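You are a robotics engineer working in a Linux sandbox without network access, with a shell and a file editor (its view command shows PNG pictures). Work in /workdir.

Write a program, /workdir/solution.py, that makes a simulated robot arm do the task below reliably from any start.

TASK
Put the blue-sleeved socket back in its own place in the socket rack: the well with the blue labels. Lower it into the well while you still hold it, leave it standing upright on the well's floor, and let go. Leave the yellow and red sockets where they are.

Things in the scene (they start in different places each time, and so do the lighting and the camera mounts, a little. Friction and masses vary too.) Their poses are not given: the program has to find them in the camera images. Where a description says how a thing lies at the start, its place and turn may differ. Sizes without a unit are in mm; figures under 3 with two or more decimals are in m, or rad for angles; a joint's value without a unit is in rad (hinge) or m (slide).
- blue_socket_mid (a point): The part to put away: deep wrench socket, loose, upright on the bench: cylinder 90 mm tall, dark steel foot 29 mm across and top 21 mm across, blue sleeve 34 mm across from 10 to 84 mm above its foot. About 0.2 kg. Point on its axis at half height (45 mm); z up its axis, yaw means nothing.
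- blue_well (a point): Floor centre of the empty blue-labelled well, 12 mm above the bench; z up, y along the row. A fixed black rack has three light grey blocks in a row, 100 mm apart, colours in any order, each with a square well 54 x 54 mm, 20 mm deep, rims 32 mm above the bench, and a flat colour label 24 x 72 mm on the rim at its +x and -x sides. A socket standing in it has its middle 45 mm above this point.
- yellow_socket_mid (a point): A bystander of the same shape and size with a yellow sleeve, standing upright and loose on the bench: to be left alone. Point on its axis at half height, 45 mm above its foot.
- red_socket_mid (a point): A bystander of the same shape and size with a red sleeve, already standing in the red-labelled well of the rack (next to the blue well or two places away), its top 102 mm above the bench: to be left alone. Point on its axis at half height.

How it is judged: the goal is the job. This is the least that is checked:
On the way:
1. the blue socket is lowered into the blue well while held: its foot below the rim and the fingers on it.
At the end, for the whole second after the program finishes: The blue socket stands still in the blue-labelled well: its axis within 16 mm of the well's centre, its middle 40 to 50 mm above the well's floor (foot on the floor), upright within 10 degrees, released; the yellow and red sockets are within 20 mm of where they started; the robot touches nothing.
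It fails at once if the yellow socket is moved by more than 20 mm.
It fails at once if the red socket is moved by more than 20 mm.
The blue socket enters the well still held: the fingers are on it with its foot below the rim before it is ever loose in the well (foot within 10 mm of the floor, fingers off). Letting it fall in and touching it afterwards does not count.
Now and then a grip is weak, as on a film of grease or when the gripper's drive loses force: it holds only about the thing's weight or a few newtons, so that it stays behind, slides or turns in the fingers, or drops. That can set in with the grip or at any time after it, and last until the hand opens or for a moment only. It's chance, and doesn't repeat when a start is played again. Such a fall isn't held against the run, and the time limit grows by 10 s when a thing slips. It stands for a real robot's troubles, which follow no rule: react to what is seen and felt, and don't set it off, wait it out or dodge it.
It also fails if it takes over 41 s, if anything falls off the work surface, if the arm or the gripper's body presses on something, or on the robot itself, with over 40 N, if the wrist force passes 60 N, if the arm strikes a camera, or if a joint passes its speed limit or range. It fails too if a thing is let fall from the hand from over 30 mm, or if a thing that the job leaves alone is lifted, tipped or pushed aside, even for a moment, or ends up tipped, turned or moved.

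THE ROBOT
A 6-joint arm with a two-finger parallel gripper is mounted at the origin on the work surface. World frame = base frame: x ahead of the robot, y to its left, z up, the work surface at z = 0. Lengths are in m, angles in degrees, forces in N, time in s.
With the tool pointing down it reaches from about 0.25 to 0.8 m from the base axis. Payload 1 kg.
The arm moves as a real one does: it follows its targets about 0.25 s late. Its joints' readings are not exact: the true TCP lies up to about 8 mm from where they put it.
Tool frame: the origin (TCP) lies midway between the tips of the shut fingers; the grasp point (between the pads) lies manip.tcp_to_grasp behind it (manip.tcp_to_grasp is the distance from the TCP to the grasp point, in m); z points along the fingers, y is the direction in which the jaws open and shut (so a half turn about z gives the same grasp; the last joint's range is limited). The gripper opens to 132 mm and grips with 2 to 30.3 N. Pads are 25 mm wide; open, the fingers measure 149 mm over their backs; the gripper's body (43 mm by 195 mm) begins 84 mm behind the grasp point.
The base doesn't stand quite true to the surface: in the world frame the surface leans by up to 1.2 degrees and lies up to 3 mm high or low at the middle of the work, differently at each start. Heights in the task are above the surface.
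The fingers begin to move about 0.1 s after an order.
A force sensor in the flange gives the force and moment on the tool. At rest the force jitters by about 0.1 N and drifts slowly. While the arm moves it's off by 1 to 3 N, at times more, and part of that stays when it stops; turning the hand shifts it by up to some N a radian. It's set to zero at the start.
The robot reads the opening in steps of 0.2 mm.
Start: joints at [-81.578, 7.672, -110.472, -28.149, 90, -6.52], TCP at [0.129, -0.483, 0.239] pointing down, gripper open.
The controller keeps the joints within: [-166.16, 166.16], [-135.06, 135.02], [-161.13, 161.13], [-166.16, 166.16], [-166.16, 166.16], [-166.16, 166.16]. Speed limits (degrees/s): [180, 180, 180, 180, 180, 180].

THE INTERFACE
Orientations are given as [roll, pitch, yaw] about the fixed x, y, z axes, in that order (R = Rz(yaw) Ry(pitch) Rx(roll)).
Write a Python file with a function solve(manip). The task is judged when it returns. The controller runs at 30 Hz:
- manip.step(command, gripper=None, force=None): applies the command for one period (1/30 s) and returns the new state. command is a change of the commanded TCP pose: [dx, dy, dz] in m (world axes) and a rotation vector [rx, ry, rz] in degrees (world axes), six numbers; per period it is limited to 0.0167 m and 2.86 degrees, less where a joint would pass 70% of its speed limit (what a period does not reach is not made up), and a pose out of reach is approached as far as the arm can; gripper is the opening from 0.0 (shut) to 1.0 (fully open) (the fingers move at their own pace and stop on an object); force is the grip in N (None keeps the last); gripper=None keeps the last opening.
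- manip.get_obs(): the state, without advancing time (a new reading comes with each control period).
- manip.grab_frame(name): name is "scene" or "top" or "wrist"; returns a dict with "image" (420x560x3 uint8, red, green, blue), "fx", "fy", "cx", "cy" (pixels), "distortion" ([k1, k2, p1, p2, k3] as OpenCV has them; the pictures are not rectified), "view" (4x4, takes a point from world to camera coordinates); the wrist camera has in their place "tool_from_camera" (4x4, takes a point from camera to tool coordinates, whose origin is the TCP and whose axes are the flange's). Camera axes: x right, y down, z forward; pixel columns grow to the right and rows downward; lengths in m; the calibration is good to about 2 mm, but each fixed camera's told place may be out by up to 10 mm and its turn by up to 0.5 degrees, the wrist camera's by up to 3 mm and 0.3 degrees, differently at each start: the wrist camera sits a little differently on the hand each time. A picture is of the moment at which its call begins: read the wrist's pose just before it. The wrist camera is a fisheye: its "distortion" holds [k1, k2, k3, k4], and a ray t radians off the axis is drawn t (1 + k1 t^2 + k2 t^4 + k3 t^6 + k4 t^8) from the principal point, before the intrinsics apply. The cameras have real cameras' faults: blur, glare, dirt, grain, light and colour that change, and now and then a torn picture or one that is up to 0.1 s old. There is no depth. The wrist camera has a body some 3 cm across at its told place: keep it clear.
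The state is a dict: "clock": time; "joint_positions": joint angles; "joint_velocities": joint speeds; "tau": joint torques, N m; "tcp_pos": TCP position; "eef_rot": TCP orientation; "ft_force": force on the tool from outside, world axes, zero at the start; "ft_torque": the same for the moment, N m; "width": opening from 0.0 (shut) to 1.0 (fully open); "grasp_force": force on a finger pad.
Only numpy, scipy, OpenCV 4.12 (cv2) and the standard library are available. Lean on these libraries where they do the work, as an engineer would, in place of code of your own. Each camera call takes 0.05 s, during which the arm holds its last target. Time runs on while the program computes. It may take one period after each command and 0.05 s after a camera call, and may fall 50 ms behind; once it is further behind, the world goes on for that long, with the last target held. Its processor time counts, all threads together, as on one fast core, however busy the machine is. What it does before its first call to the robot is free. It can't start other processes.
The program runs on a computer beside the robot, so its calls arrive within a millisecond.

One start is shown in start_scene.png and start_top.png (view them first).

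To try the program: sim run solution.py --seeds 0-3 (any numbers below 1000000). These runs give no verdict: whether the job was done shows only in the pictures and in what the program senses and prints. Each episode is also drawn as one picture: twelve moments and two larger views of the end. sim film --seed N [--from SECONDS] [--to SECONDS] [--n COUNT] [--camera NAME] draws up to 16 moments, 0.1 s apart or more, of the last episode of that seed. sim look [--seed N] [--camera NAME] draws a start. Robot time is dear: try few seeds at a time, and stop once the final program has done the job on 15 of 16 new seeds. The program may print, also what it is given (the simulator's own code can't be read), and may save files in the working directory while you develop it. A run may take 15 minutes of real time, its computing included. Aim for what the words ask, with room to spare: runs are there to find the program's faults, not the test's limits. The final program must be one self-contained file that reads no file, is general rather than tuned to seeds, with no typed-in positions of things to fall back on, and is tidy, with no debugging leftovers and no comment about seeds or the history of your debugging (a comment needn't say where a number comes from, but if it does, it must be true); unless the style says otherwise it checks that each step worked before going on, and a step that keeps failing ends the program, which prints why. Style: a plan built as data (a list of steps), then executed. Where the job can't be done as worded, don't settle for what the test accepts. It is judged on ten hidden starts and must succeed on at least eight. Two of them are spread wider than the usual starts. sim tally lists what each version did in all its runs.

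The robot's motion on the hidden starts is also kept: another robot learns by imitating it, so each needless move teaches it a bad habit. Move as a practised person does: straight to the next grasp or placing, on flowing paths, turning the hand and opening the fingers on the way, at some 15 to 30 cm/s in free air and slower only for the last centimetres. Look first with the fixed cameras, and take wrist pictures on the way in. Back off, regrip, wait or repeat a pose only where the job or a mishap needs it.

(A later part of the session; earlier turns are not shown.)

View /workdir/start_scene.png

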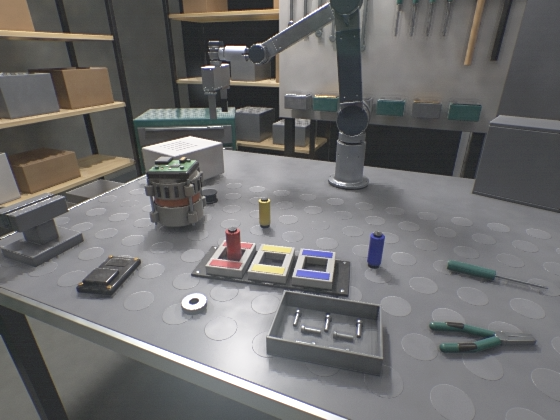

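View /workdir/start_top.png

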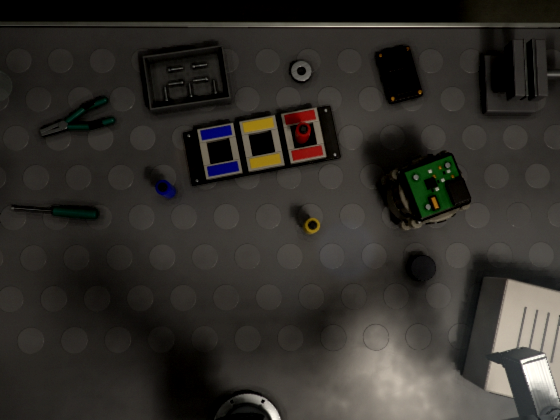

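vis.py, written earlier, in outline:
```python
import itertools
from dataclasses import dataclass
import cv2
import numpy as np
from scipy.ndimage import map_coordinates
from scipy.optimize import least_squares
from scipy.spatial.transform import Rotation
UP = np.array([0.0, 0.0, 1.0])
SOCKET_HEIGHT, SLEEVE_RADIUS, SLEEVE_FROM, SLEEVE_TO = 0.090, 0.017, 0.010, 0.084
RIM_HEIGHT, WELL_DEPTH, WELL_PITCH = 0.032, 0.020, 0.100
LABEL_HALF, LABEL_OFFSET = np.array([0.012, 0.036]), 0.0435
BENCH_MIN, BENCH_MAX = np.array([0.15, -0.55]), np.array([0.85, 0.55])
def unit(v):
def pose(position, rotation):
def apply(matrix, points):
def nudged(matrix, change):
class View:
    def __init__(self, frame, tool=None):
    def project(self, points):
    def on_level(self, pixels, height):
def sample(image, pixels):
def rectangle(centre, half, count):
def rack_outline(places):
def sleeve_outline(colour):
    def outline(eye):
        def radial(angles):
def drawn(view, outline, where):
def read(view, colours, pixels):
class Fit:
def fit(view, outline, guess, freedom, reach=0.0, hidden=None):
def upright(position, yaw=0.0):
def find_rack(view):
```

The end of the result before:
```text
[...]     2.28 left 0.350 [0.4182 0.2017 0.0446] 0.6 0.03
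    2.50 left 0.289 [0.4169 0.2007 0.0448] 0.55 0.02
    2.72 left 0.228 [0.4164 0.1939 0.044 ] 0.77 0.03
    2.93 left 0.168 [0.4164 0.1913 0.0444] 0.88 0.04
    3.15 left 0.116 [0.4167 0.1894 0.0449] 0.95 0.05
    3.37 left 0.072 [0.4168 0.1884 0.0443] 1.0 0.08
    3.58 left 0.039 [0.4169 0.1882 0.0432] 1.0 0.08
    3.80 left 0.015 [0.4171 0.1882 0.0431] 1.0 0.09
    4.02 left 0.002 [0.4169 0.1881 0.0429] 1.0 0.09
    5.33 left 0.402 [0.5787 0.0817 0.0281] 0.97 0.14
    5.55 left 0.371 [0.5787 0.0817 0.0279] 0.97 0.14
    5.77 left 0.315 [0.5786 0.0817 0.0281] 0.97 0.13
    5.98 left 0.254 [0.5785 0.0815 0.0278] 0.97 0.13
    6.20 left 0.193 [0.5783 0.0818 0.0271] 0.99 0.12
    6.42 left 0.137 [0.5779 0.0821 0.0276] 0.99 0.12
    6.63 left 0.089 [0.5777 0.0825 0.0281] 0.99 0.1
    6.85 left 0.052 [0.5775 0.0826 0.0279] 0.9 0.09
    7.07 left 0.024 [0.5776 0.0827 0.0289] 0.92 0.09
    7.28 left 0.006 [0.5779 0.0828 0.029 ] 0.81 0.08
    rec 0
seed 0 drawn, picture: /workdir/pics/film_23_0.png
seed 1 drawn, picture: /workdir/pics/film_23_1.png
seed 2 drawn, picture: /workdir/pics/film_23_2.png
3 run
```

```bash
cd /workdir; cat > t3.py <<'E'
from vis import *
import pickle,sys
np.set_printoptions(precision=4,suppress=True,linewidth=200)
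rows=[]
for k in range(3):
    S,F=pickle.load(open(f'r/{k:03d}.pkl','rb'))
    W=[f for f in F if f[0]=='wrist']
    r=[cv2.resize(W[i][2]['image'][110:290,190:390,::-1],None,fx=2,fy=2,interpolation=cv2.INTER_CUBIC) for i in (2,5,9,10,13,16,19,-2)]
    rows+= [np.hstack(r[:4]),np.hstack(r[4:])]
cv2.imwrite('pics/c.png',np.vstack(rows))
S,F=pickle.load(open(f'r/002.pkl','rb'))
p=F[0][1]['tcp_pos']+np.cumsum([s[0][:3] for s in S],0)
for i,(c,g,o) in enumerate(S):
    if o['clock']>2.6 and (i%2==0 or o['clock']>7.5): print(f"{o['clock']:.2f}",p[i],o['tcp_pos'],o['ft_force'].round(1),f"{o['width']*132:.1f} {o['grasp_force']:.1f}")
E
python3 t3.py
```

View /workdir/pics/c.png

View /workdir/pics/film_23_0.png

```text
2.72 [ 0.5053 -0.1284  0.0891] [ 0.5051 -0.128   0.1349] [ 2.1  4.7 -0.1] 74.9 0.0
2.78 [ 0.5047 -0.129   0.0802] [ 0.5081 -0.1268  0.1252] [2.1 5.6 1.5] 74.9 0.0
2.90 [ 0.5042 -0.1294  0.0723] [ 0.5086 -0.1268  0.106 ] [ 1.3  5.2 -0.1] 74.9 0.0
2.97 [ 0.5037 -0.1299  0.0602] [ 0.5075 -0.1264  0.0958] [1.1 4.9 0.1] 74.9 0.0
3.03 [ 0.5036 -0.1299  0.0548] [ 0.5075 -0.1264  0.0874] [2.4 5.  0.4] 74.9 0.0
3.15 [ 0.5047 -0.1304  0.0472] [ 0.5069 -0.1263  0.0733] [2.1 5.1 0.2] 74.9 0.0
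3.22 [ 0.5049 -0.1305  0.0445] [ 0.5065 -0.1266  0.0668] [2.1 5.2 0.2] 74.9 0.0
3.33 [ 0.5045 -0.1305  0.0435] [ 0.5062 -0.1283  0.0563] [ 1.3  4.9 -0.4] 74.9 0.0
3.40 [ 0.5045 -0.1305  0.0435] [ 0.5057 -0.1291  0.0516] [1.8 4.6 0.4] 74.9 0.0
3.47 [ 0.5045 -0.1305  0.0435] [ 0.5053 -0.1297  0.0485] [1.9 4.8 0.3] 74.9 0.0
3.53 [ 0.5045 -0.1305  0.0435] [ 0.505  -0.1301  0.0468] [ 1.7  5.2 -0.1] 74.9 0.0
3.60 [ 0.5045 -0.1305  0.0435] [ 0.505  -0.1304  0.046 ] [ 2.2  5.2 -0.4] 74.9 0.0
3.72 [ 0.5045 -0.1305  0.0435] [ 0.5049 -0.1307  0.0451] [ 1.9  4.9 -0.1] 74.9 0.0
3.78 [ 0.5045 -0.1305  0.0435] [ 0.5048 -0.1308  0.0448] [ 1.9  5.2 -0.1] 72.1 0.0
3.85 [ 0.5045 -0.1305  0.0435] [ 0.5048 -0.1308  0.0446] [ 2.   5.5 -0.2] 60.0 0.0
3.92 [ 0.5045 -0.1305  0.0435] [ 0.5047 -0.1308  0.0444] [ 1.8  5.5 -0. ] 44.8 0.0
3.98 [ 0.5045 -0.1305  0.0435] [ 0.5048 -0.1308  0.0444] [ 2.1  6.5 -0.4] 33.5 25.0
4.05 [ 0.5045 -0.1305  0.0435] [ 0.5048 -0.1308  0.0444] [1.4 5.1 1.4] 33.5 25.0
4.12 [ 0.5045 -0.1305  0.0435] [ 0.5048 -0.1308  0.0444] [1.5 5.1 2.1] 33.5 25.0
4.18 [ 0.5045 -0.1305  0.0435] [ 0.5048 -0.1308  0.0444] [1.5 5.  2.5] 33.5 25.0
4.25 [ 0.5045 -0.1305  0.0435] [ 0.5048 -0.1308  0.0444] [1.4 4.9 2.8] 33.5 25.0
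4.32 [ 0.5045 -0.1305  0.0435] [ 0.5049 -0.1309  0.0444] [1.4 5.  3.5] 33.5 25.0
4.38 [ 0.5045 -0.1305  0.0435] [ 0.5049 -0.1309  0.0444] [1.3 5.2 3.7] 33.5 25.0
4.45 [ 0.5045 -0.1305  0.0435] [ 0.5049 -0.1309  0.0444] [0.8 5.  4.1] 33.5 25.0
4.57 [ 0.5045 -0.1305  0.0443] [ 0.5049 -0.1309  0.0444] [0.9 5.3 4.7] 33.5 25.0
4.68 [ 0.5046 -0.1299  0.0627] [ 0.5049 -0.1309  0.0444] [1.1 5.5 4.8] 33.5 25.0
4.75 [ 0.5048 -0.1288  0.0744] [ 0.5044 -0.1307  0.0444] [4.  4.4 1.5] 33.5 25.0
4.87 [ 0.5053 -0.1266  0.0889] [ 0.501  -0.1294  0.0518] [ 2.2  4.8 -3.6] 33.5 25.0
4.93 [ 0.507  -0.1175  0.1201] [ 0.5007 -0.1293  0.0606] [ 1.8  4.5 -3.1] 33.5 25.0
5.00 [ 0.5086 -0.109   0.1366] [ 0.4991 -0.1281  0.0698] [ 0.7  3.6 -4.1] 33.5 25.0
5.12 [ 0.5117 -0.0924  0.1558] [ 0.5013 -0.1222  0.0964] [ 1.7  4.7 -2.8] 33.5 25.0
5.18 [ 0.5154 -0.0727  0.1704] [ 0.5036 -0.1173  0.1117] [ 1.8  3.9 -2.1] 33.5 25.0
5.30 [ 0.5185 -0.0561  0.1774] [ 0.5073 -0.1     0.1364] [ 1.2  4.3 -2.3] 33.5 25.0
5.37 [ 0.5242 -0.0253  0.1836] [ 0.5104 -0.0884  0.1489] [ 1.5  4.7 -2.1] 33.5 25.0
5.43 [ 0.5275 -0.0074  0.1845] [ 0.5129 -0.0753  0.1582] [ 1.5  3.8 -3.4] 33.5 25.0
5.55 [0.532  0.0178 0.1842] [ 0.5186 -0.0463  0.1693] [ 2.4  5.7 -2. ] 33.5 25.0
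5.62 [0.5363 0.0414 0.183 ] [ 0.5214 -0.0307  0.173 ] [ 0.9  5.5 -2.6] 33.5 25.0
5.73 [0.5393 0.0578 0.1813] [0.5274 0.0003 0.1782] [ 1.   7.2 -2.3] 33.5 25.0
5.80 [0.5441 0.0844 0.1759] [0.5308 0.0172 0.1797] [ 1.6  6.  -2.7] 33.5 25.0
5.87 [0.5465 0.0977 0.1707] [0.5337 0.0332 0.1792] [ 1.5  5.6 -2.5] 33.5 25.0
5.98 [0.5493 0.1117 0.1534] [0.5383 0.062  0.1745] [-0.2  5.9 -3.1] 33.5 25.0
6.05 [0.5493 0.1118 0.141 ] [0.5406 0.0754 0.1709] [ 1.5  5.9 -1.5] 33.5 25.0
6.17 [0.5495 0.1116 0.1296] [0.5445 0.0934 0.158 ] [ 1.1  6.5 -2.8] 33.5 25.0
6.23 [0.5498 0.1112 0.1114] [0.5459 0.0994 0.1491] [ 0.5  7.5 -3.2] 33.5 25.0
6.30 [0.5499 0.1111 0.1025] [0.5484 0.1031 0.1411] [ 1.6  6.7 -2.3] 33.5 25.0
6.42 [0.5499 0.1106 0.0887] [0.5489 0.1059 0.1224] [ 1.3  6.9 -2.8] 33.5 25.0
6.48 [0.5499 0.1106 0.0823] [0.5487 0.1065 0.113 ] [ 1.4  6.2 -3.3] 33.5 25.0
6.60 [0.55   0.1105 0.0769] [0.5492 0.1069 0.098 ] [ 1.3  6.6 -3.2] 33.5 25.0
6.67 [0.5502 0.1103 0.0694] [0.5489 0.1069 0.0905] [ 0.5  6.  -2.3] 33.5 25.0
6.73 [0.5502 0.1102 0.0667] [0.5495 0.1074 0.0847] [ 0.8  5.6 -2.2] 33.5 25.0
6.85 [0.5505 0.1102 0.0655] [0.55   0.1085 0.0757] [ 1.1  6.9 -3.2] 33.5 25.0
6.92 [0.5505 0.1102 0.0655] [0.5499 0.109  0.072 ] [ 0.6  6.7 -3.2] 33.5 25.0
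6.98 [0.5505 0.1102 0.0655] [0.55   0.1094 0.0696] [ 1.3  6.3 -2.9] 33.5 25.0
7.05 [0.5505 0.1102 0.0655] [0.5502 0.1097 0.0683] [ 1.6  6.  -3. ] 33.5 25.0
7.12 [0.5505 0.1102 0.0645] [0.5505 0.1098 0.0676] [ 0.7  6.4 -2.4] 33.5 25.0
7.18 [0.5505 0.1102 0.0635] [0.5506 0.1099 0.0671] [ 0.7  6.  -2.7] 33.5 25.0
7.25 [0.5505 0.1102 0.0625] [0.5507 0.11   0.0665] [ 0.7  6.1 -2.5] 33.5 25.0
7.32 [0.5505 0.1102 0.0615] [0.5507 0.11   0.0656] [ 0.8  5.9 -2.1] 33.5 25.0
7.38 [0.5505 0.1102 0.0605] [0.5506 0.11   0.0646] [ 0.8  6.1 -2.2] 33.5 25.0
7.45 [0.5505 0.1102 0.0595] [0.5506 0.11   0.0636] [ 1.   6.3 -2.4] 33.5 25.0
7.52 [0.5505 0.1102 0.0585] [0.5505 0.11   0.0626] [ 0.6  6.3 -2.2] 33.5 25.0
7.55 [0.5505 0.1102 0.058 ] [0.5505 0.11   0.0621] [ 0.7  6.2 -2.5] 33.5 25.0
7.58 [0.5505 0.1102 0.0575] [0.5505 0.11   0.0615] [ 0.7  6.2 -2.3] 33.5 25.0
7.62 [0.5505 0.1102 0.057 ] [0.5505 0.11   0.061 ] [ 0.6  6.6 -2.8] 33.5 25.0
7.65 [0.5505 0.1102 0.0565] [0.5507 0.11   0.0607] [-0.5  5.9  2.3] 33.5 25.0
7.68 [0.5505 0.1102 0.0565] [0.5511 0.11   0.0607] [-0.4  5.8  3.8] 33.5 25.0
7.72 [0.5505 0.1102 0.0565] [0.5514 0.11   0.0606] [-0.5  6.1  6. ] 33.5 25.0
7.75 [0.5505 0.1102 0.0565] [0.5517 0.1101 0.0606] [-0.9  5.6  8.6] 33.5 25.0
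7.78 [0.5505 0.1102 0.0565] [0.552  0.1101 0.0606] [-1.3  5.7  9.7] 33.5 25.0
7.82 [0.5505 0.1102 0.0565] [0.5522 0.1101 0.0606] [-1.5  6.  11.1] 33.5 25.0
7.85 [0.5505 0.1102 0.0565] [0.5524 0.1101 0.0606] [-1.7  6.2 11.5] 33.5 25.0
7.88 [0.5505 0.1102 0.0565] [0.5525 0.1102 0.0606] [-1.6  5.9 12. ] 33.5 25.0
7.92 [0.5505 0.1102 0.0565] [0.5526 0.1102 0.0605] [-2.   5.8 12.4] 33.5 25.0
7.95 [0.5505 0.1102 0.0565] [0.5527 0.1102 0.0605] [-1.6  5.8 12.7] 33.5 25.0
7.98 [0.5505 0.1102 0.0565] [0.5528 0.1102 0.0605] [-1.8  5.6 13.1] 33.5 25.0
8.02 [0.5505 0.1102 0.0565] [0.5528 0.1102 0.0605] [-1.8  5.8 13.6] 33.5 25.0
8.05 [0.5505 0.1102 0.0565] [0.5528 0.1102 0.0605] [-1.9  6.1 13.4] 33.5 25.0
8.13 [0.5505 0.1102 0.0565] [0.5529 0.1102 0.0605] [-1.9  6.  13.7] 33.5 25.0
8.17 [0.5505 0.1102 0.0565] [0.5529 0.1102 0.0605] [-1.8  5.9 13.8] 33.5 25.0
8.20 [0.5505 0.1102 0.0565] [0.5529 0.1102 0.0605] [-1.7  6.  13.7] 33.5 25.0
8.23 [0.5505 0.1102 0.0565] [0.5523 0.1101 0.0597] [-0.2  6.5 -1.6] 36.3 0.0
8.27 [0.5505 0.1102 0.0565] [0.5522 0.1101 0.0592] [1.2 6.3 0.7] 41.9 0.0
8.30 [0.5505 0.1102 0.0565] [0.5519 0.11   0.0585] [0.9 6.3 0.5] 48.6 0.0
8.33 [0.5505 0.1102 0.0565] [0.5516 0.11   0.058 ] [1.1 6.1 0.2] 56.0 0.0
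8.37 [0.5505 0.1102 0.0565] [0.5515 0.11   0.0577] [0.9 6.1 0.8] 62.8 0.0
8.40 [0.5505 0.1102 0.0565] [0.5513 0.11   0.0575] [1.3 6.3 0.4] 66.4 0.0
8.43 [0.5505 0.1102 0.0565] [0.5512 0.11   0.0574] [1.2 6.6 0.1] 68.2 0.0
8.47 [0.5505 0.1102 0.0565] [0.5511 0.11   0.0573] [1.2 6.2 0.3] 69.2 0.0
8.50 [0.5505 0.1102 0.0565] [0.5511 0.11   0.0573] [1.5 6.4 0.4] 69.6 0.0
8.53 [0.5505 0.1102 0.0565] [0.551  0.11   0.0572] [1.  6.2 0.5] 69.8 0.0
8.57 [0.5505 0.1102 0.0565] [0.551  0.11   0.0572] [0.8 6.3 0.3] 70.0 0.0
8.60 [0.5505 0.1102 0.0565] [0.551  0.1099 0.0572] [0.9 6.6 0.2] 70.0 0.0
8.63 [0.5505 0.1102 0.0573] [0.5509 0.1099 0.0571] [0.8 6.4 0.5] 70.0 0.0
8.67 [0.5505 0.1102 0.0588] [0.5509 0.1099 0.0571] [0.8 6.5 0.4] 70.0 0.0
8.70 [0.5505 0.1102 0.0612] [0.5509 0.1099 0.0571] [0.9 6.4 0.4] 70.0 0.0
8.73 [0.5505 0.1102 0.0643] [0.5507 0.1099 0.057 ] [1.3 6.3 0.2] 70.0 0.0
8.77 [0.5505 0.1102 0.0682] [0.5505 0.1099 0.0568] [1.5 6.3 0.5] 70.0 0.0
8.80 [0.5505 0.1102 0.0728] [0.55   0.1099 0.0565] [1.2 6.4 0. ] 70.0 0.0
8.83 [0.5505 0.1102 0.0783] [0.5493 0.1098 0.0563] [ 1.   6.3 -0.1] 70.0 0.0
8.87 [0.5505 0.1102 0.0838] [0.5488 0.1097 0.057 ] [ 0.8  6.2 -0.3] 70.0 0.0
8.90 [0.5505 0.1102 0.0891] [0.5484 0.1097 0.0587] [ 0.9  6.2 -0.9] 70.0 0.0
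8.93 [0.5505 0.1102 0.0942] [0.5481 0.1097 0.0614] [ 0.7  6.4 -1.6] 70.0 0.0
8.97 [0.5505 0.1102 0.0991] [0.5478 0.1096 0.0647] [ 1.1  6.1 -1. ] 70.0 0.0
9.00 [0.5505 0.1102 0.1037] [0.5475 0.1096 0.0686] [ 1.2  6.1 -0.8] 70.0 0.0
9.03 [0.5505 0.1102 0.1082] [0.5472 0.1096 0.0728] [ 1.3  5.9 -1. ] 70.0 0.0
9.07 [0.5505 0.1102 0.1123] [0.5472 0.1096 0.0773] [ 1.1  6.4 -0.6] 70.0 0.0
9.10 [0.5505 0.1102 0.1163] [0.5473 0.1096 0.082 ] [ 0.8  5.9 -0.5] 70.0 0.0
9.13 [0.5505 0.1102 0.12  ] [0.5475 0.1096 0.0866] [0.9 6.4 0. ] 70.0 0.0
9.17 [0.5505 0.1102 0.1235] [0.5477 0.1096 0.0912] [ 1.   6.2 -0.4] 70.0 0.0
9.20 [0.5505 0.1102 0.1268] [0.5479 0.1097 0.0957] [1.6 6.7 0.3] 70.0 0.0
9.23 [0.5505 0.1102 0.1298] [0.548  0.1097 0.1   ] [1.5 6.6 0. ] 70.0 0.0
9.27 [0.5505 0.1102 0.1326] [0.5481 0.1097 0.1042] [ 1.1  6.8 -0.7] 70.0 0.0
9.30 [0.5505 0.1102 0.1352] [0.5481 0.1097 0.1082] [ 1.5  7.  -0.1] 70.0 0.0
9.33 [0.5505 0.1102 0.1375] [0.5481 0.1097 0.112 ] [1.1 6.3 0. ] 70.0 0.0
9.37 [0.5505 0.1102 0.1396] [0.5482 0.1097 0.1156] [ 1.2  5.8 -0.1] 70.0 0.0
9.40 [0.5505 0.1102 0.1415] [0.5482 0.1097 0.1191] [ 0.8  6.6 -1. ] 70.0 0.0
9.43 [0.5505 0.1102 0.1431] [0.5484 0.1097 0.1226] [ 1.2  6.4 -0.1] 70.0 0.0
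9.47 [0.5505 0.1102 0.1445] [0.5488 0.1097 0.1259] [ 1.2  6.6 -0.4] 70.0 0.0
9.50 [0.5505 0.1102 0.1457] [0.5491 0.1098 0.1291] [ 1.2  6.4 -0.4] 70.0 0.0
9.53 [0.5505 0.1102 0.1465] [0.5494 0.1098 0.132 ] [ 0.6  6.6 -0.3] 70.0 0.0
9.57 [0.5505 0.1102 0.1465] [0.5497 0.1098 0.1346] [1.3 6.5 0.2] 70.0 0.0
9.60 [0.5505 0.1102 0.1465] [0.5499 0.1098 0.137 ] [1.1 6.8 0.2] 70.0 0.0
9.63 [0.5505 0.1102 0.1465] [0.5501 0.1099 0.139 ] [ 1.   6.4 -0.1] 70.0 0.0
9.67 [0.5505 0.1102 0.1465] [0.5502 0.1099 0.1407] [ 1.5  6.3 -0.1] 70.0 0.0
9.70 [0.5505 0.1102 0.1465] [0.5503 0.1099 0.1421] [1.3 6.5 0.2] 70.0 0.0
9.73 [0.5505 0.1102 0.1465] [0.5503 0.1099 0.1431] [1.2 6.5 0.2] 70.0 0.0
9.77 [0.5505 0.1102 0.1465] [0.5503 0.1099 0.1439] [1.1 6.4 0.3] 70.0 0.0
9.80 [0.5505 0.1102 0.1465] [0.5503 0.1099 0.1445] [0.6 6.2 0.3] 70.0 0.0
```

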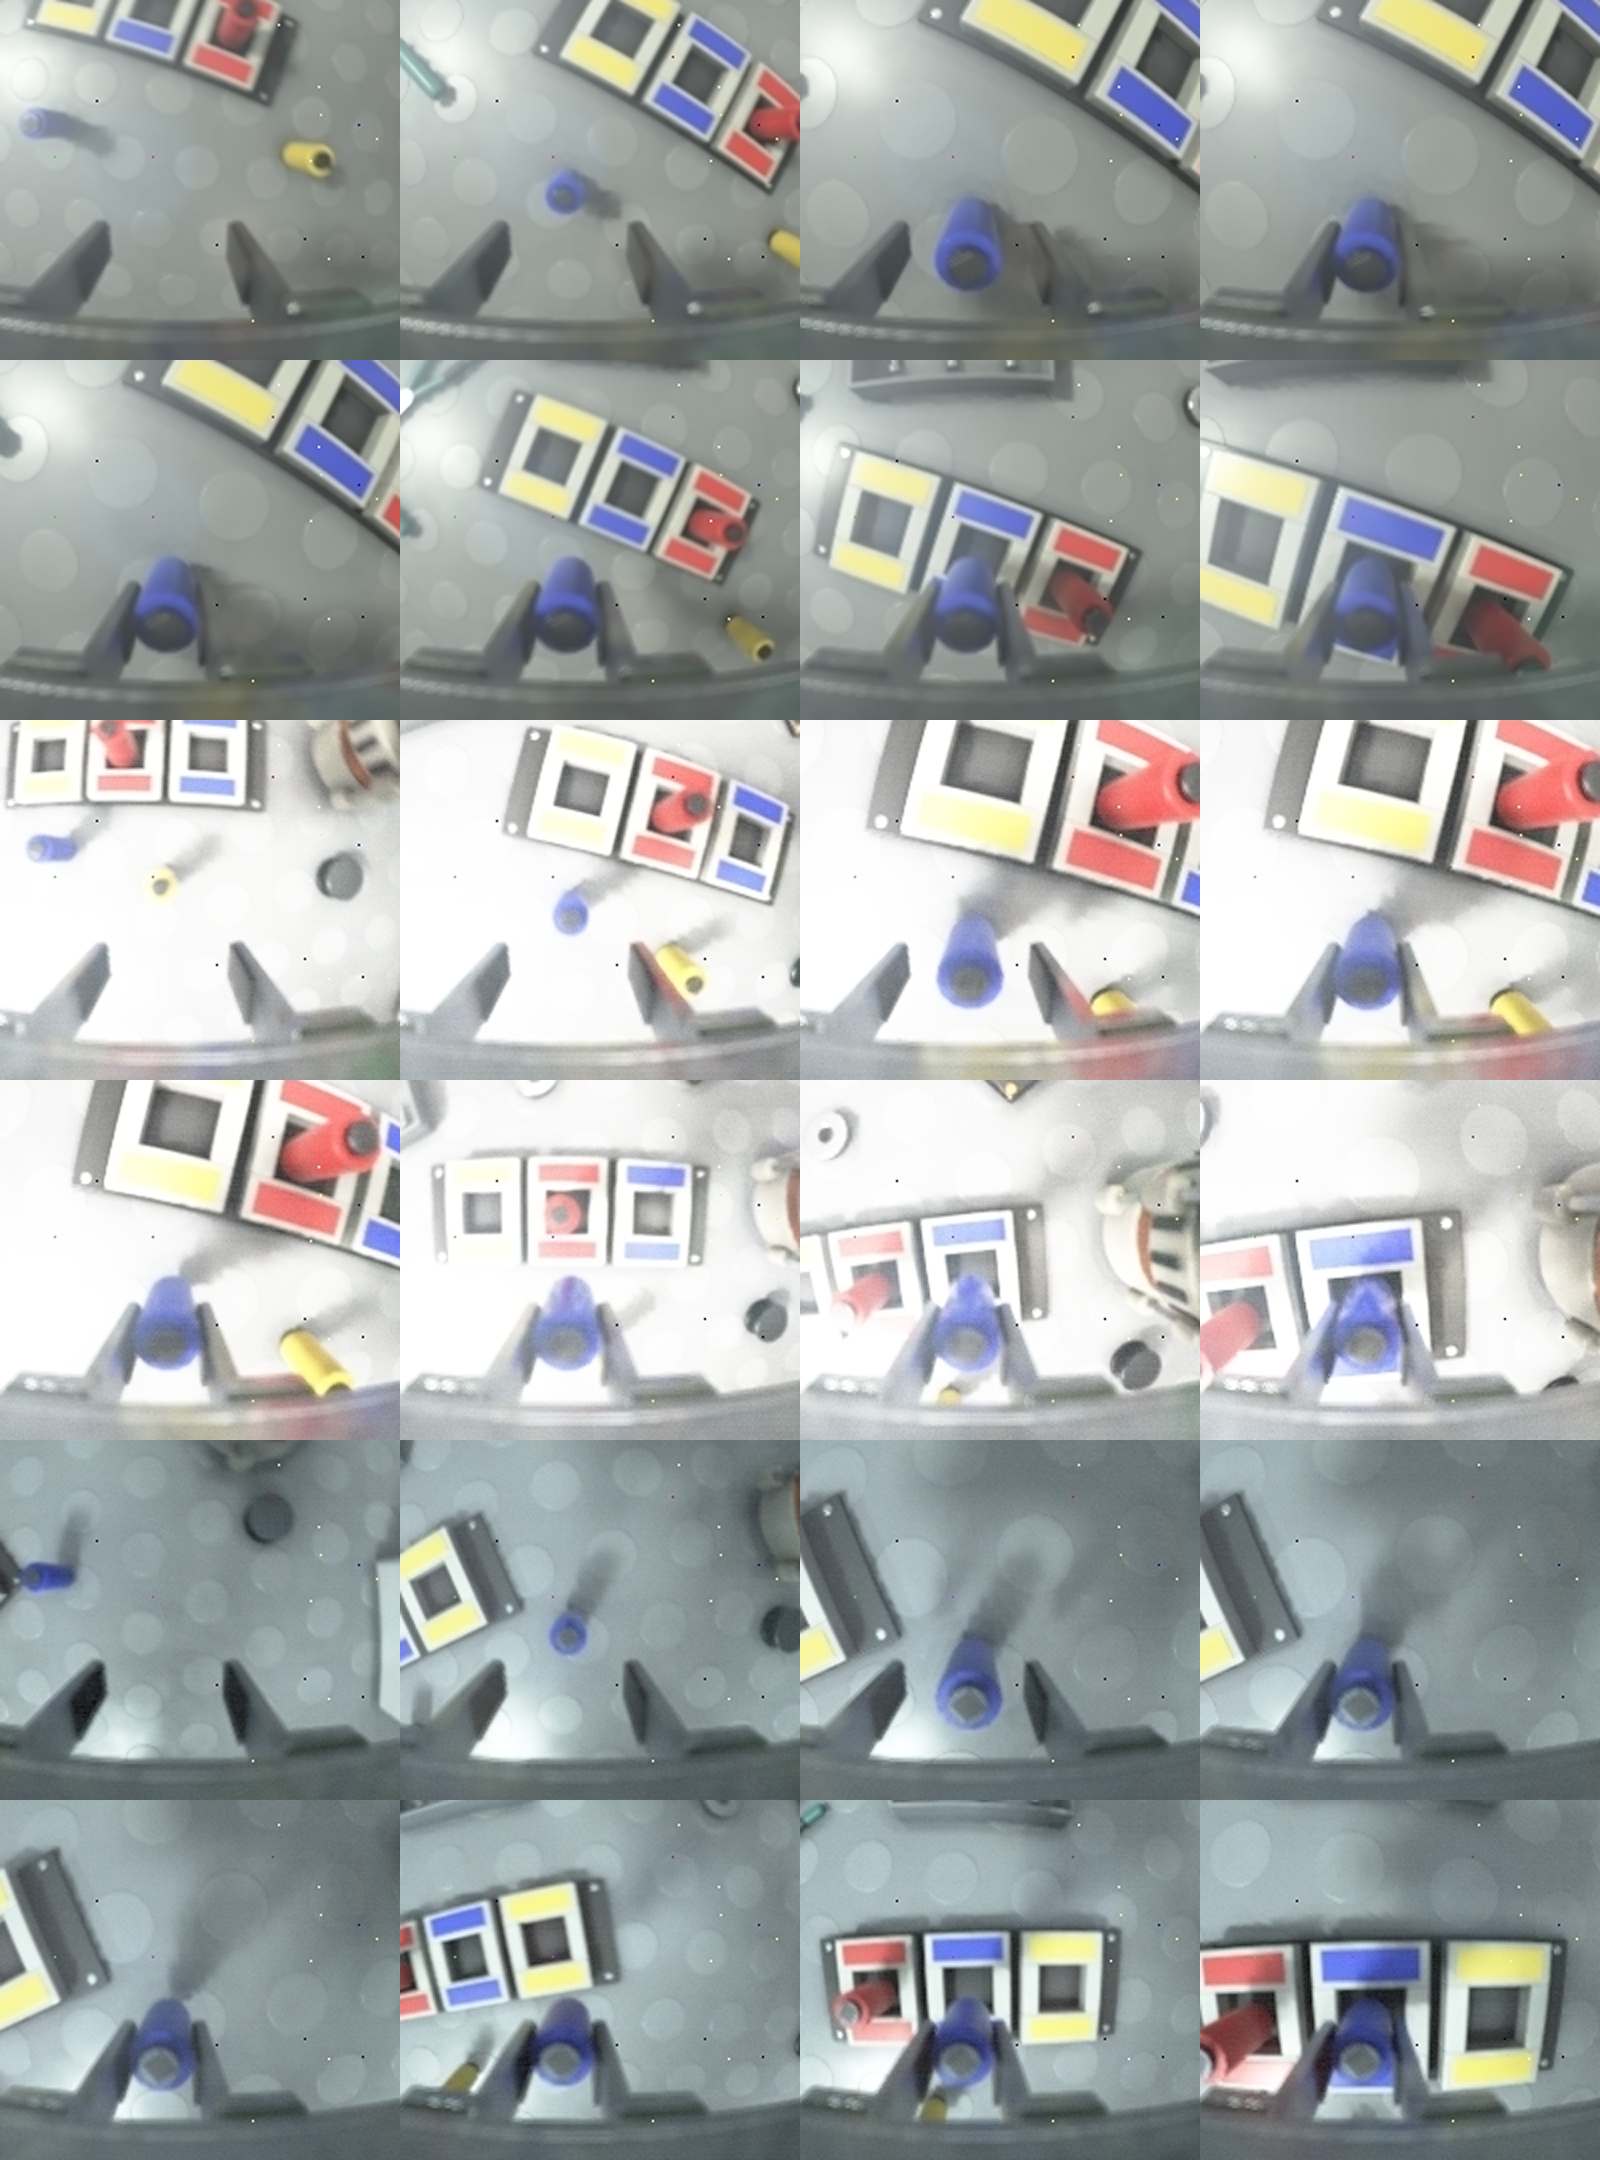

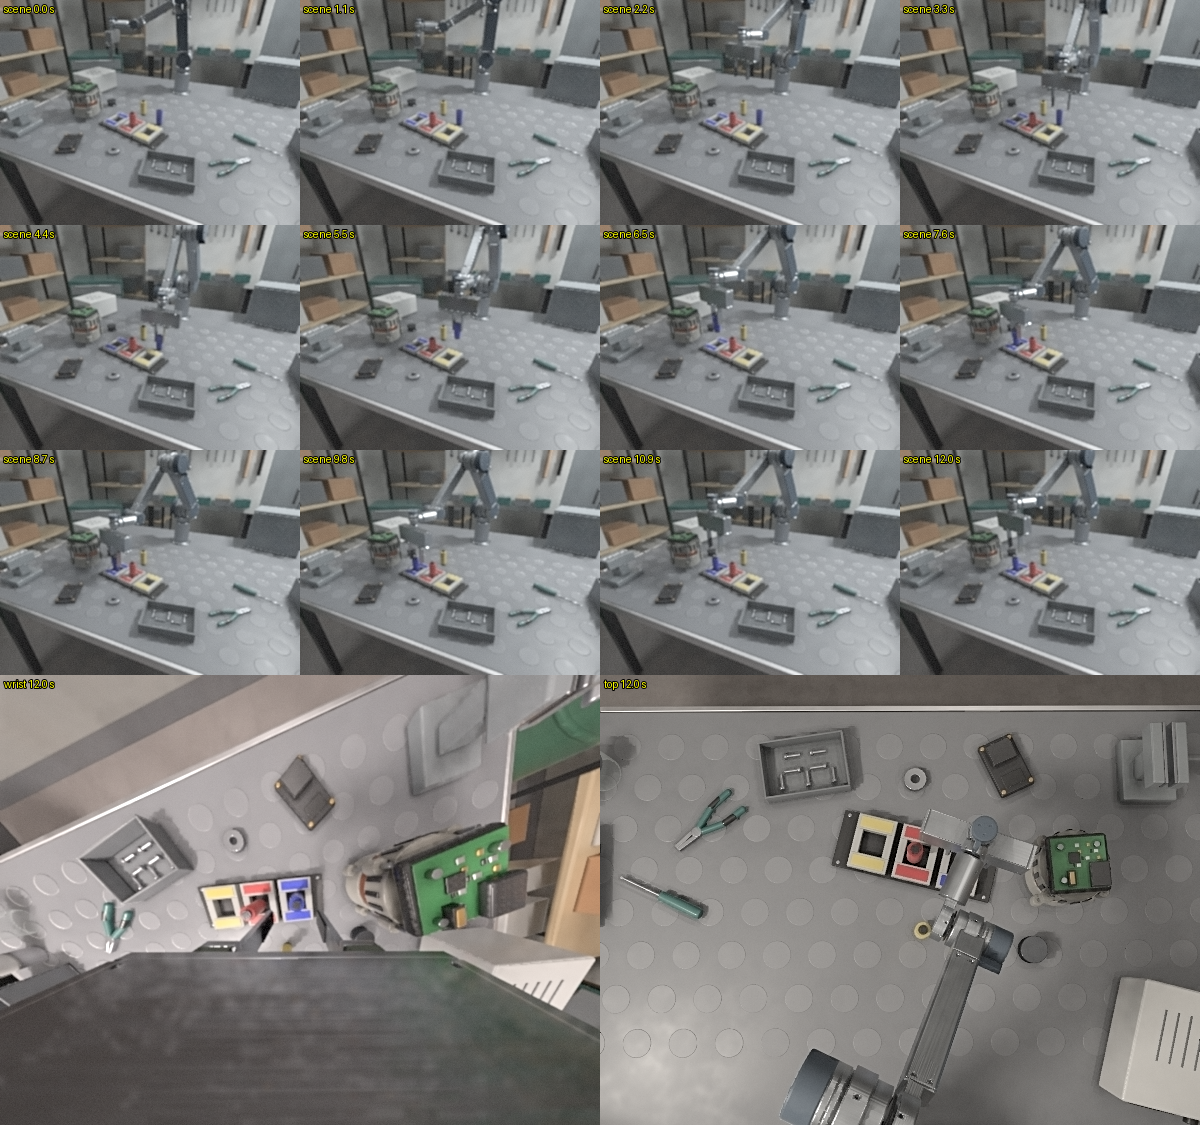

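```bash
cd /workdir; cat > t4.py <<'E'
from vis import *
import pickle,sys,time
np.set_printoptions(precision=1,suppress=True,linewidth=200)
def T(o): return pose(o["tcp_pos"], Rotation.from_euler("xyz", o["eef_rot"], degrees=True))
ims=[]
for k in range(3):
    S,F=pickle.load(open(f'r/{k:03d}.pkl','rb'))
    held=pose([0,0,-.0015],Rotation.from_euler('x',np.pi))
    j=0
    for n,o,f in F:
        if n=='wrist' and o['grasp_force']>5:
            t=time.time();v=View(f,T(o)); r=fit(v,sleeve_outline('blue'),T(o)@held,[.004,.003,.01,.01,.1,0],0.006)
            h=np.linalg.inv(T(o))@r.pose
            print(k,f"{o['clock']:.2f}",h[:3,3]*1000,np.degrees(h[:2,2]),'foot',apply(h,np.array([0,0,-.045]))*1000,'top',apply(h,np.array([0,0,.04]))*1000,round(r.support,2),round(r.contrast,2),round(time.time()-t,3))
            if j in (0,5,8,10):
                im=cv2.resize(f['image'][195:265,240:310,::-1],None,fx=6,fy=6,interpolation=cv2.INTER_CUBIC)
                for p in drawn(v,sleeve_outline('blue'),r.pose)[2]: cv2.circle(im,(int((p[0]-239.5)*6),int((p[1]-194.5)*6)),2,(0,255,0),-1)
                ims.append(im)
            j+=1
cv2.imwrite('pics/c.png',np.vstack([np.hstack(ims[i*4:i*4+4]) for i in range(3)]))
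E
OMP_NUM_THREADS=1 python3 t4.py
```

View /workdir/pics/c.png

```text
0 5.25 [ 0.1 -1.1  0.8] [1.9 0.4] foot [-1.4 -1.4 45.8] top [  1.4  -0.8 -39.2] 0.95 0.07 0.013
0 5.33 [ 0.  -1.   0.9] [1.8 0.4] foot [-1.4 -1.4 45.9] top [  1.3  -0.8 -39. ] 0.98 0.07 0.008
0 5.55 [-0.1 -1.1  1.3] [1.5 0.3] foot [-1.3 -1.4 46.2] top [  1.   -0.9 -38.7] 0.95 0.07 0.005
0 5.77 [ 0.1 -1.1  1.2] [1.7 0.3] foot [-1.2 -1.3 46.2] top [  1.3  -0.9 -38.7] 0.95 0.07 0.006
0 5.98 [ 0.2 -1.2  1.3] [2.  0.3] foot [-1.4 -1.5 46.3] top [  1.7  -1.  -38.6] 0.92 0.07 0.006
0 6.20 [ 0.3 -1.4  0.9] [2.  0.3] foot [-1.2 -1.7 45.8] top [  1.7  -1.2 -39.1] 0.88 0.06 0.005
0 6.42 [ 0.6 -1.5  0.5] [2.1 0.3] foot [-1.1 -1.7 45.4] top [  2.   -1.3 -39.5] 1.0 0.07 0.006
0 6.63 [-0.7 -1.7  2.4] [1.9 0.2] foot [-2.2 -1.9 47.4] top [  0.7  -1.5 -37.5] 0.67 0.04 0.006
0 6.85 [ 2.3 -2.  -1.5] [0.9 0.2] foot [ 1.6 -2.1 43.4] top [  2.9  -1.8 -41.5] 0.69 0.04 0.007
0 7.07 [ 2.1 -2.1 -0.9] [0.6 0.2] foot [ 1.6 -2.2 44.1] top [  2.5  -2.  -40.9] 0.86 0.05 0.006
0 7.28 [ 0.9 -2.4  1.3] [0.2 0.3] foot [ 0.8 -2.7 46.3] top [  1.1  -2.2 -38.7] 0.76 0.04 0.006
0 9.03 [ 0.6 -2.1 -0.7] [0.3 0.1] foot [ 0.3 -2.1 44.3] top [  0.8  -2.  -40.7] 0.83 0.04 0.007
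1 4.82 [ 1.7 -0.1  0.3] [ 2.5 -0. ] foot [-0.2 -0.1 45.3] top [  3.4  -0.1 -39.6] 1.0 0.07 0.01
1 4.90 [ 1.3 -0.2  1.1] [ 2.2 -0. ] foot [-0.4 -0.1 46.1] top [  2.8  -0.2 -38.9] 1.0 0.07 0.006
1 5.12 [ 1.4 -0.2  0.9] [2.3 0. ] foot [-0.4 -0.2 45.8] top [  3.   -0.2 -39.1] 1.0 0.06 0.007
1 5.33 [ 1.2 -0.4  0.8] [2.9 0.1] foot [-1.1 -0.5 45.7] top [  3.2  -0.3 -39.1] 1.0 0.07 0.006
1 5.55 [ 1.9 -0.1 -1.2] [4.3 0.2] foot [-1.4 -0.2 43.6] top [  4.9   0.  -41.1] 1.0 0.08 0.007
1 5.77 [ 4.3  0.3 -5.5] [5.6 0.3] foot [-0.1  0.  39.3] top [  8.1   0.5 -45.3] 0.92 0.08 0.007
1 5.98 [ 0.4 -0.2  0.4] [ 5.  -0.1] foot [-3.5 -0.2 45.2] top [  3.8  -0.3 -39.4] 0.98 0.06 0.007
1 6.20 [-0.5 -0.5  3.2] [2.3 0.1] foot [-2.3 -0.6 48.2] top [  1.1  -0.5 -36.8] 0.95 0.07 0.006
1 6.42 [ 0.4 -0.2  2.1] [ 1.5 -0.3] foot [-0.7  0.  47.1] top [  1.4  -0.4 -37.9] 0.81 0.06 0.007
1 6.63 [-0.1 -0.3  2.5] [ 1.3 -0. ] foot [-1.2 -0.3 47.5] top [  0.8  -0.3 -37.5] 0.98 0.06 0.008
1 6.85 [-0.3 -0.4  4.1] [0.5 0. ] foot [-0.7 -0.4 49.1] top [  0.1  -0.4 -35.9] 0.76 0.05 0.009
1 8.77 [ 0.8 -0.3  1.2] [-1.9  0.1] foot [ 2.3 -0.4 46.1] top [ -0.6  -0.2 -38.8] 0.88 0.06 0.009
2 4.48 [-0.7 -3.6  2.1] [ 3.1 -0.2] foot [-3.2 -3.5 47. ] top [  1.5  -3.7 -37.9] 0.95 0.07 0.007
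2 4.57 [-0.8 -3.4  2.4] [ 2.8 -0.2] foot [-3.  -3.3 47.4] top [  1.2  -3.6 -37.5] 1.0 0.07 0.006
2 4.78 [-0.8 -3.5  2.5] [ 2.7 -0.2] foot [-2.9 -3.4 47.4] top [  1.1  -3.7 -37.5] 1.0 0.07 0.006
2 5.00 [-1.6 -3.6  3.4] [ 3.2 -0. ] foot [-4.1 -3.6 48.3] top [  0.7  -3.6 -36.5] 1.0 0.07 0.007
2 5.22 [-1.8 -3.6  7.5] [4.9 0. ] foot [-5.6 -3.6 52.3] top [  1.7  -3.6 -32.4] 0.98 0.09 0.007
2 5.43 [-1.3 -3.5  6.4] [5.3 0. ] foot [-5.5 -3.5 51.2] top [  2.3  -3.5 -33.5] 0.85 0.08 0.007
2 5.65 [ 3.3 -4.1  7. ] [-4.7  0.3] foot [ 7.  -4.3 51.8] top [  0.   -3.8 -32.9] 0.74 0.07 0.008
2 5.87 [-2.  -3.7  7. ] [5.6 0.3] foot [-6.4 -3.9 51.7] top [  1.9  -3.5 -32.9] 0.82 0.08 0.007
2 6.08 [-0.8 -4.1  5.9] [3.8 0.3] foot [-3.8 -4.4 50.8] top [  1.9  -4.  -34. ] 0.72 0.07 0.007
2 6.30 [ 0.7 -3.1  4.2] [ 3.4 -0. ] foot [-2.  -3.1 49.2] top [  3.   -3.2 -35.7] 0.88 0.08 0.007
2 6.52 [-2.4 -3.9  9.8] [1.3 0.2] foot [-3.4 -4.1 54.8] top [ -1.4  -3.8 -30.2] 0.83 0.08 0.006
2 6.73 [-1.4 -4.3  9.7] [0.7 0.4] foot [-1.9 -4.6 54.7] top [ -0.9  -4.  -30.3] 0.79 0.08 0.008
2 8.05 [ 0.7 -3.6  2.9] [0.1 0.2] foot [ 0.6 -3.8 47.9] top [  0.7  -3.5 -37.1] 0.71 0.07 0.008
```

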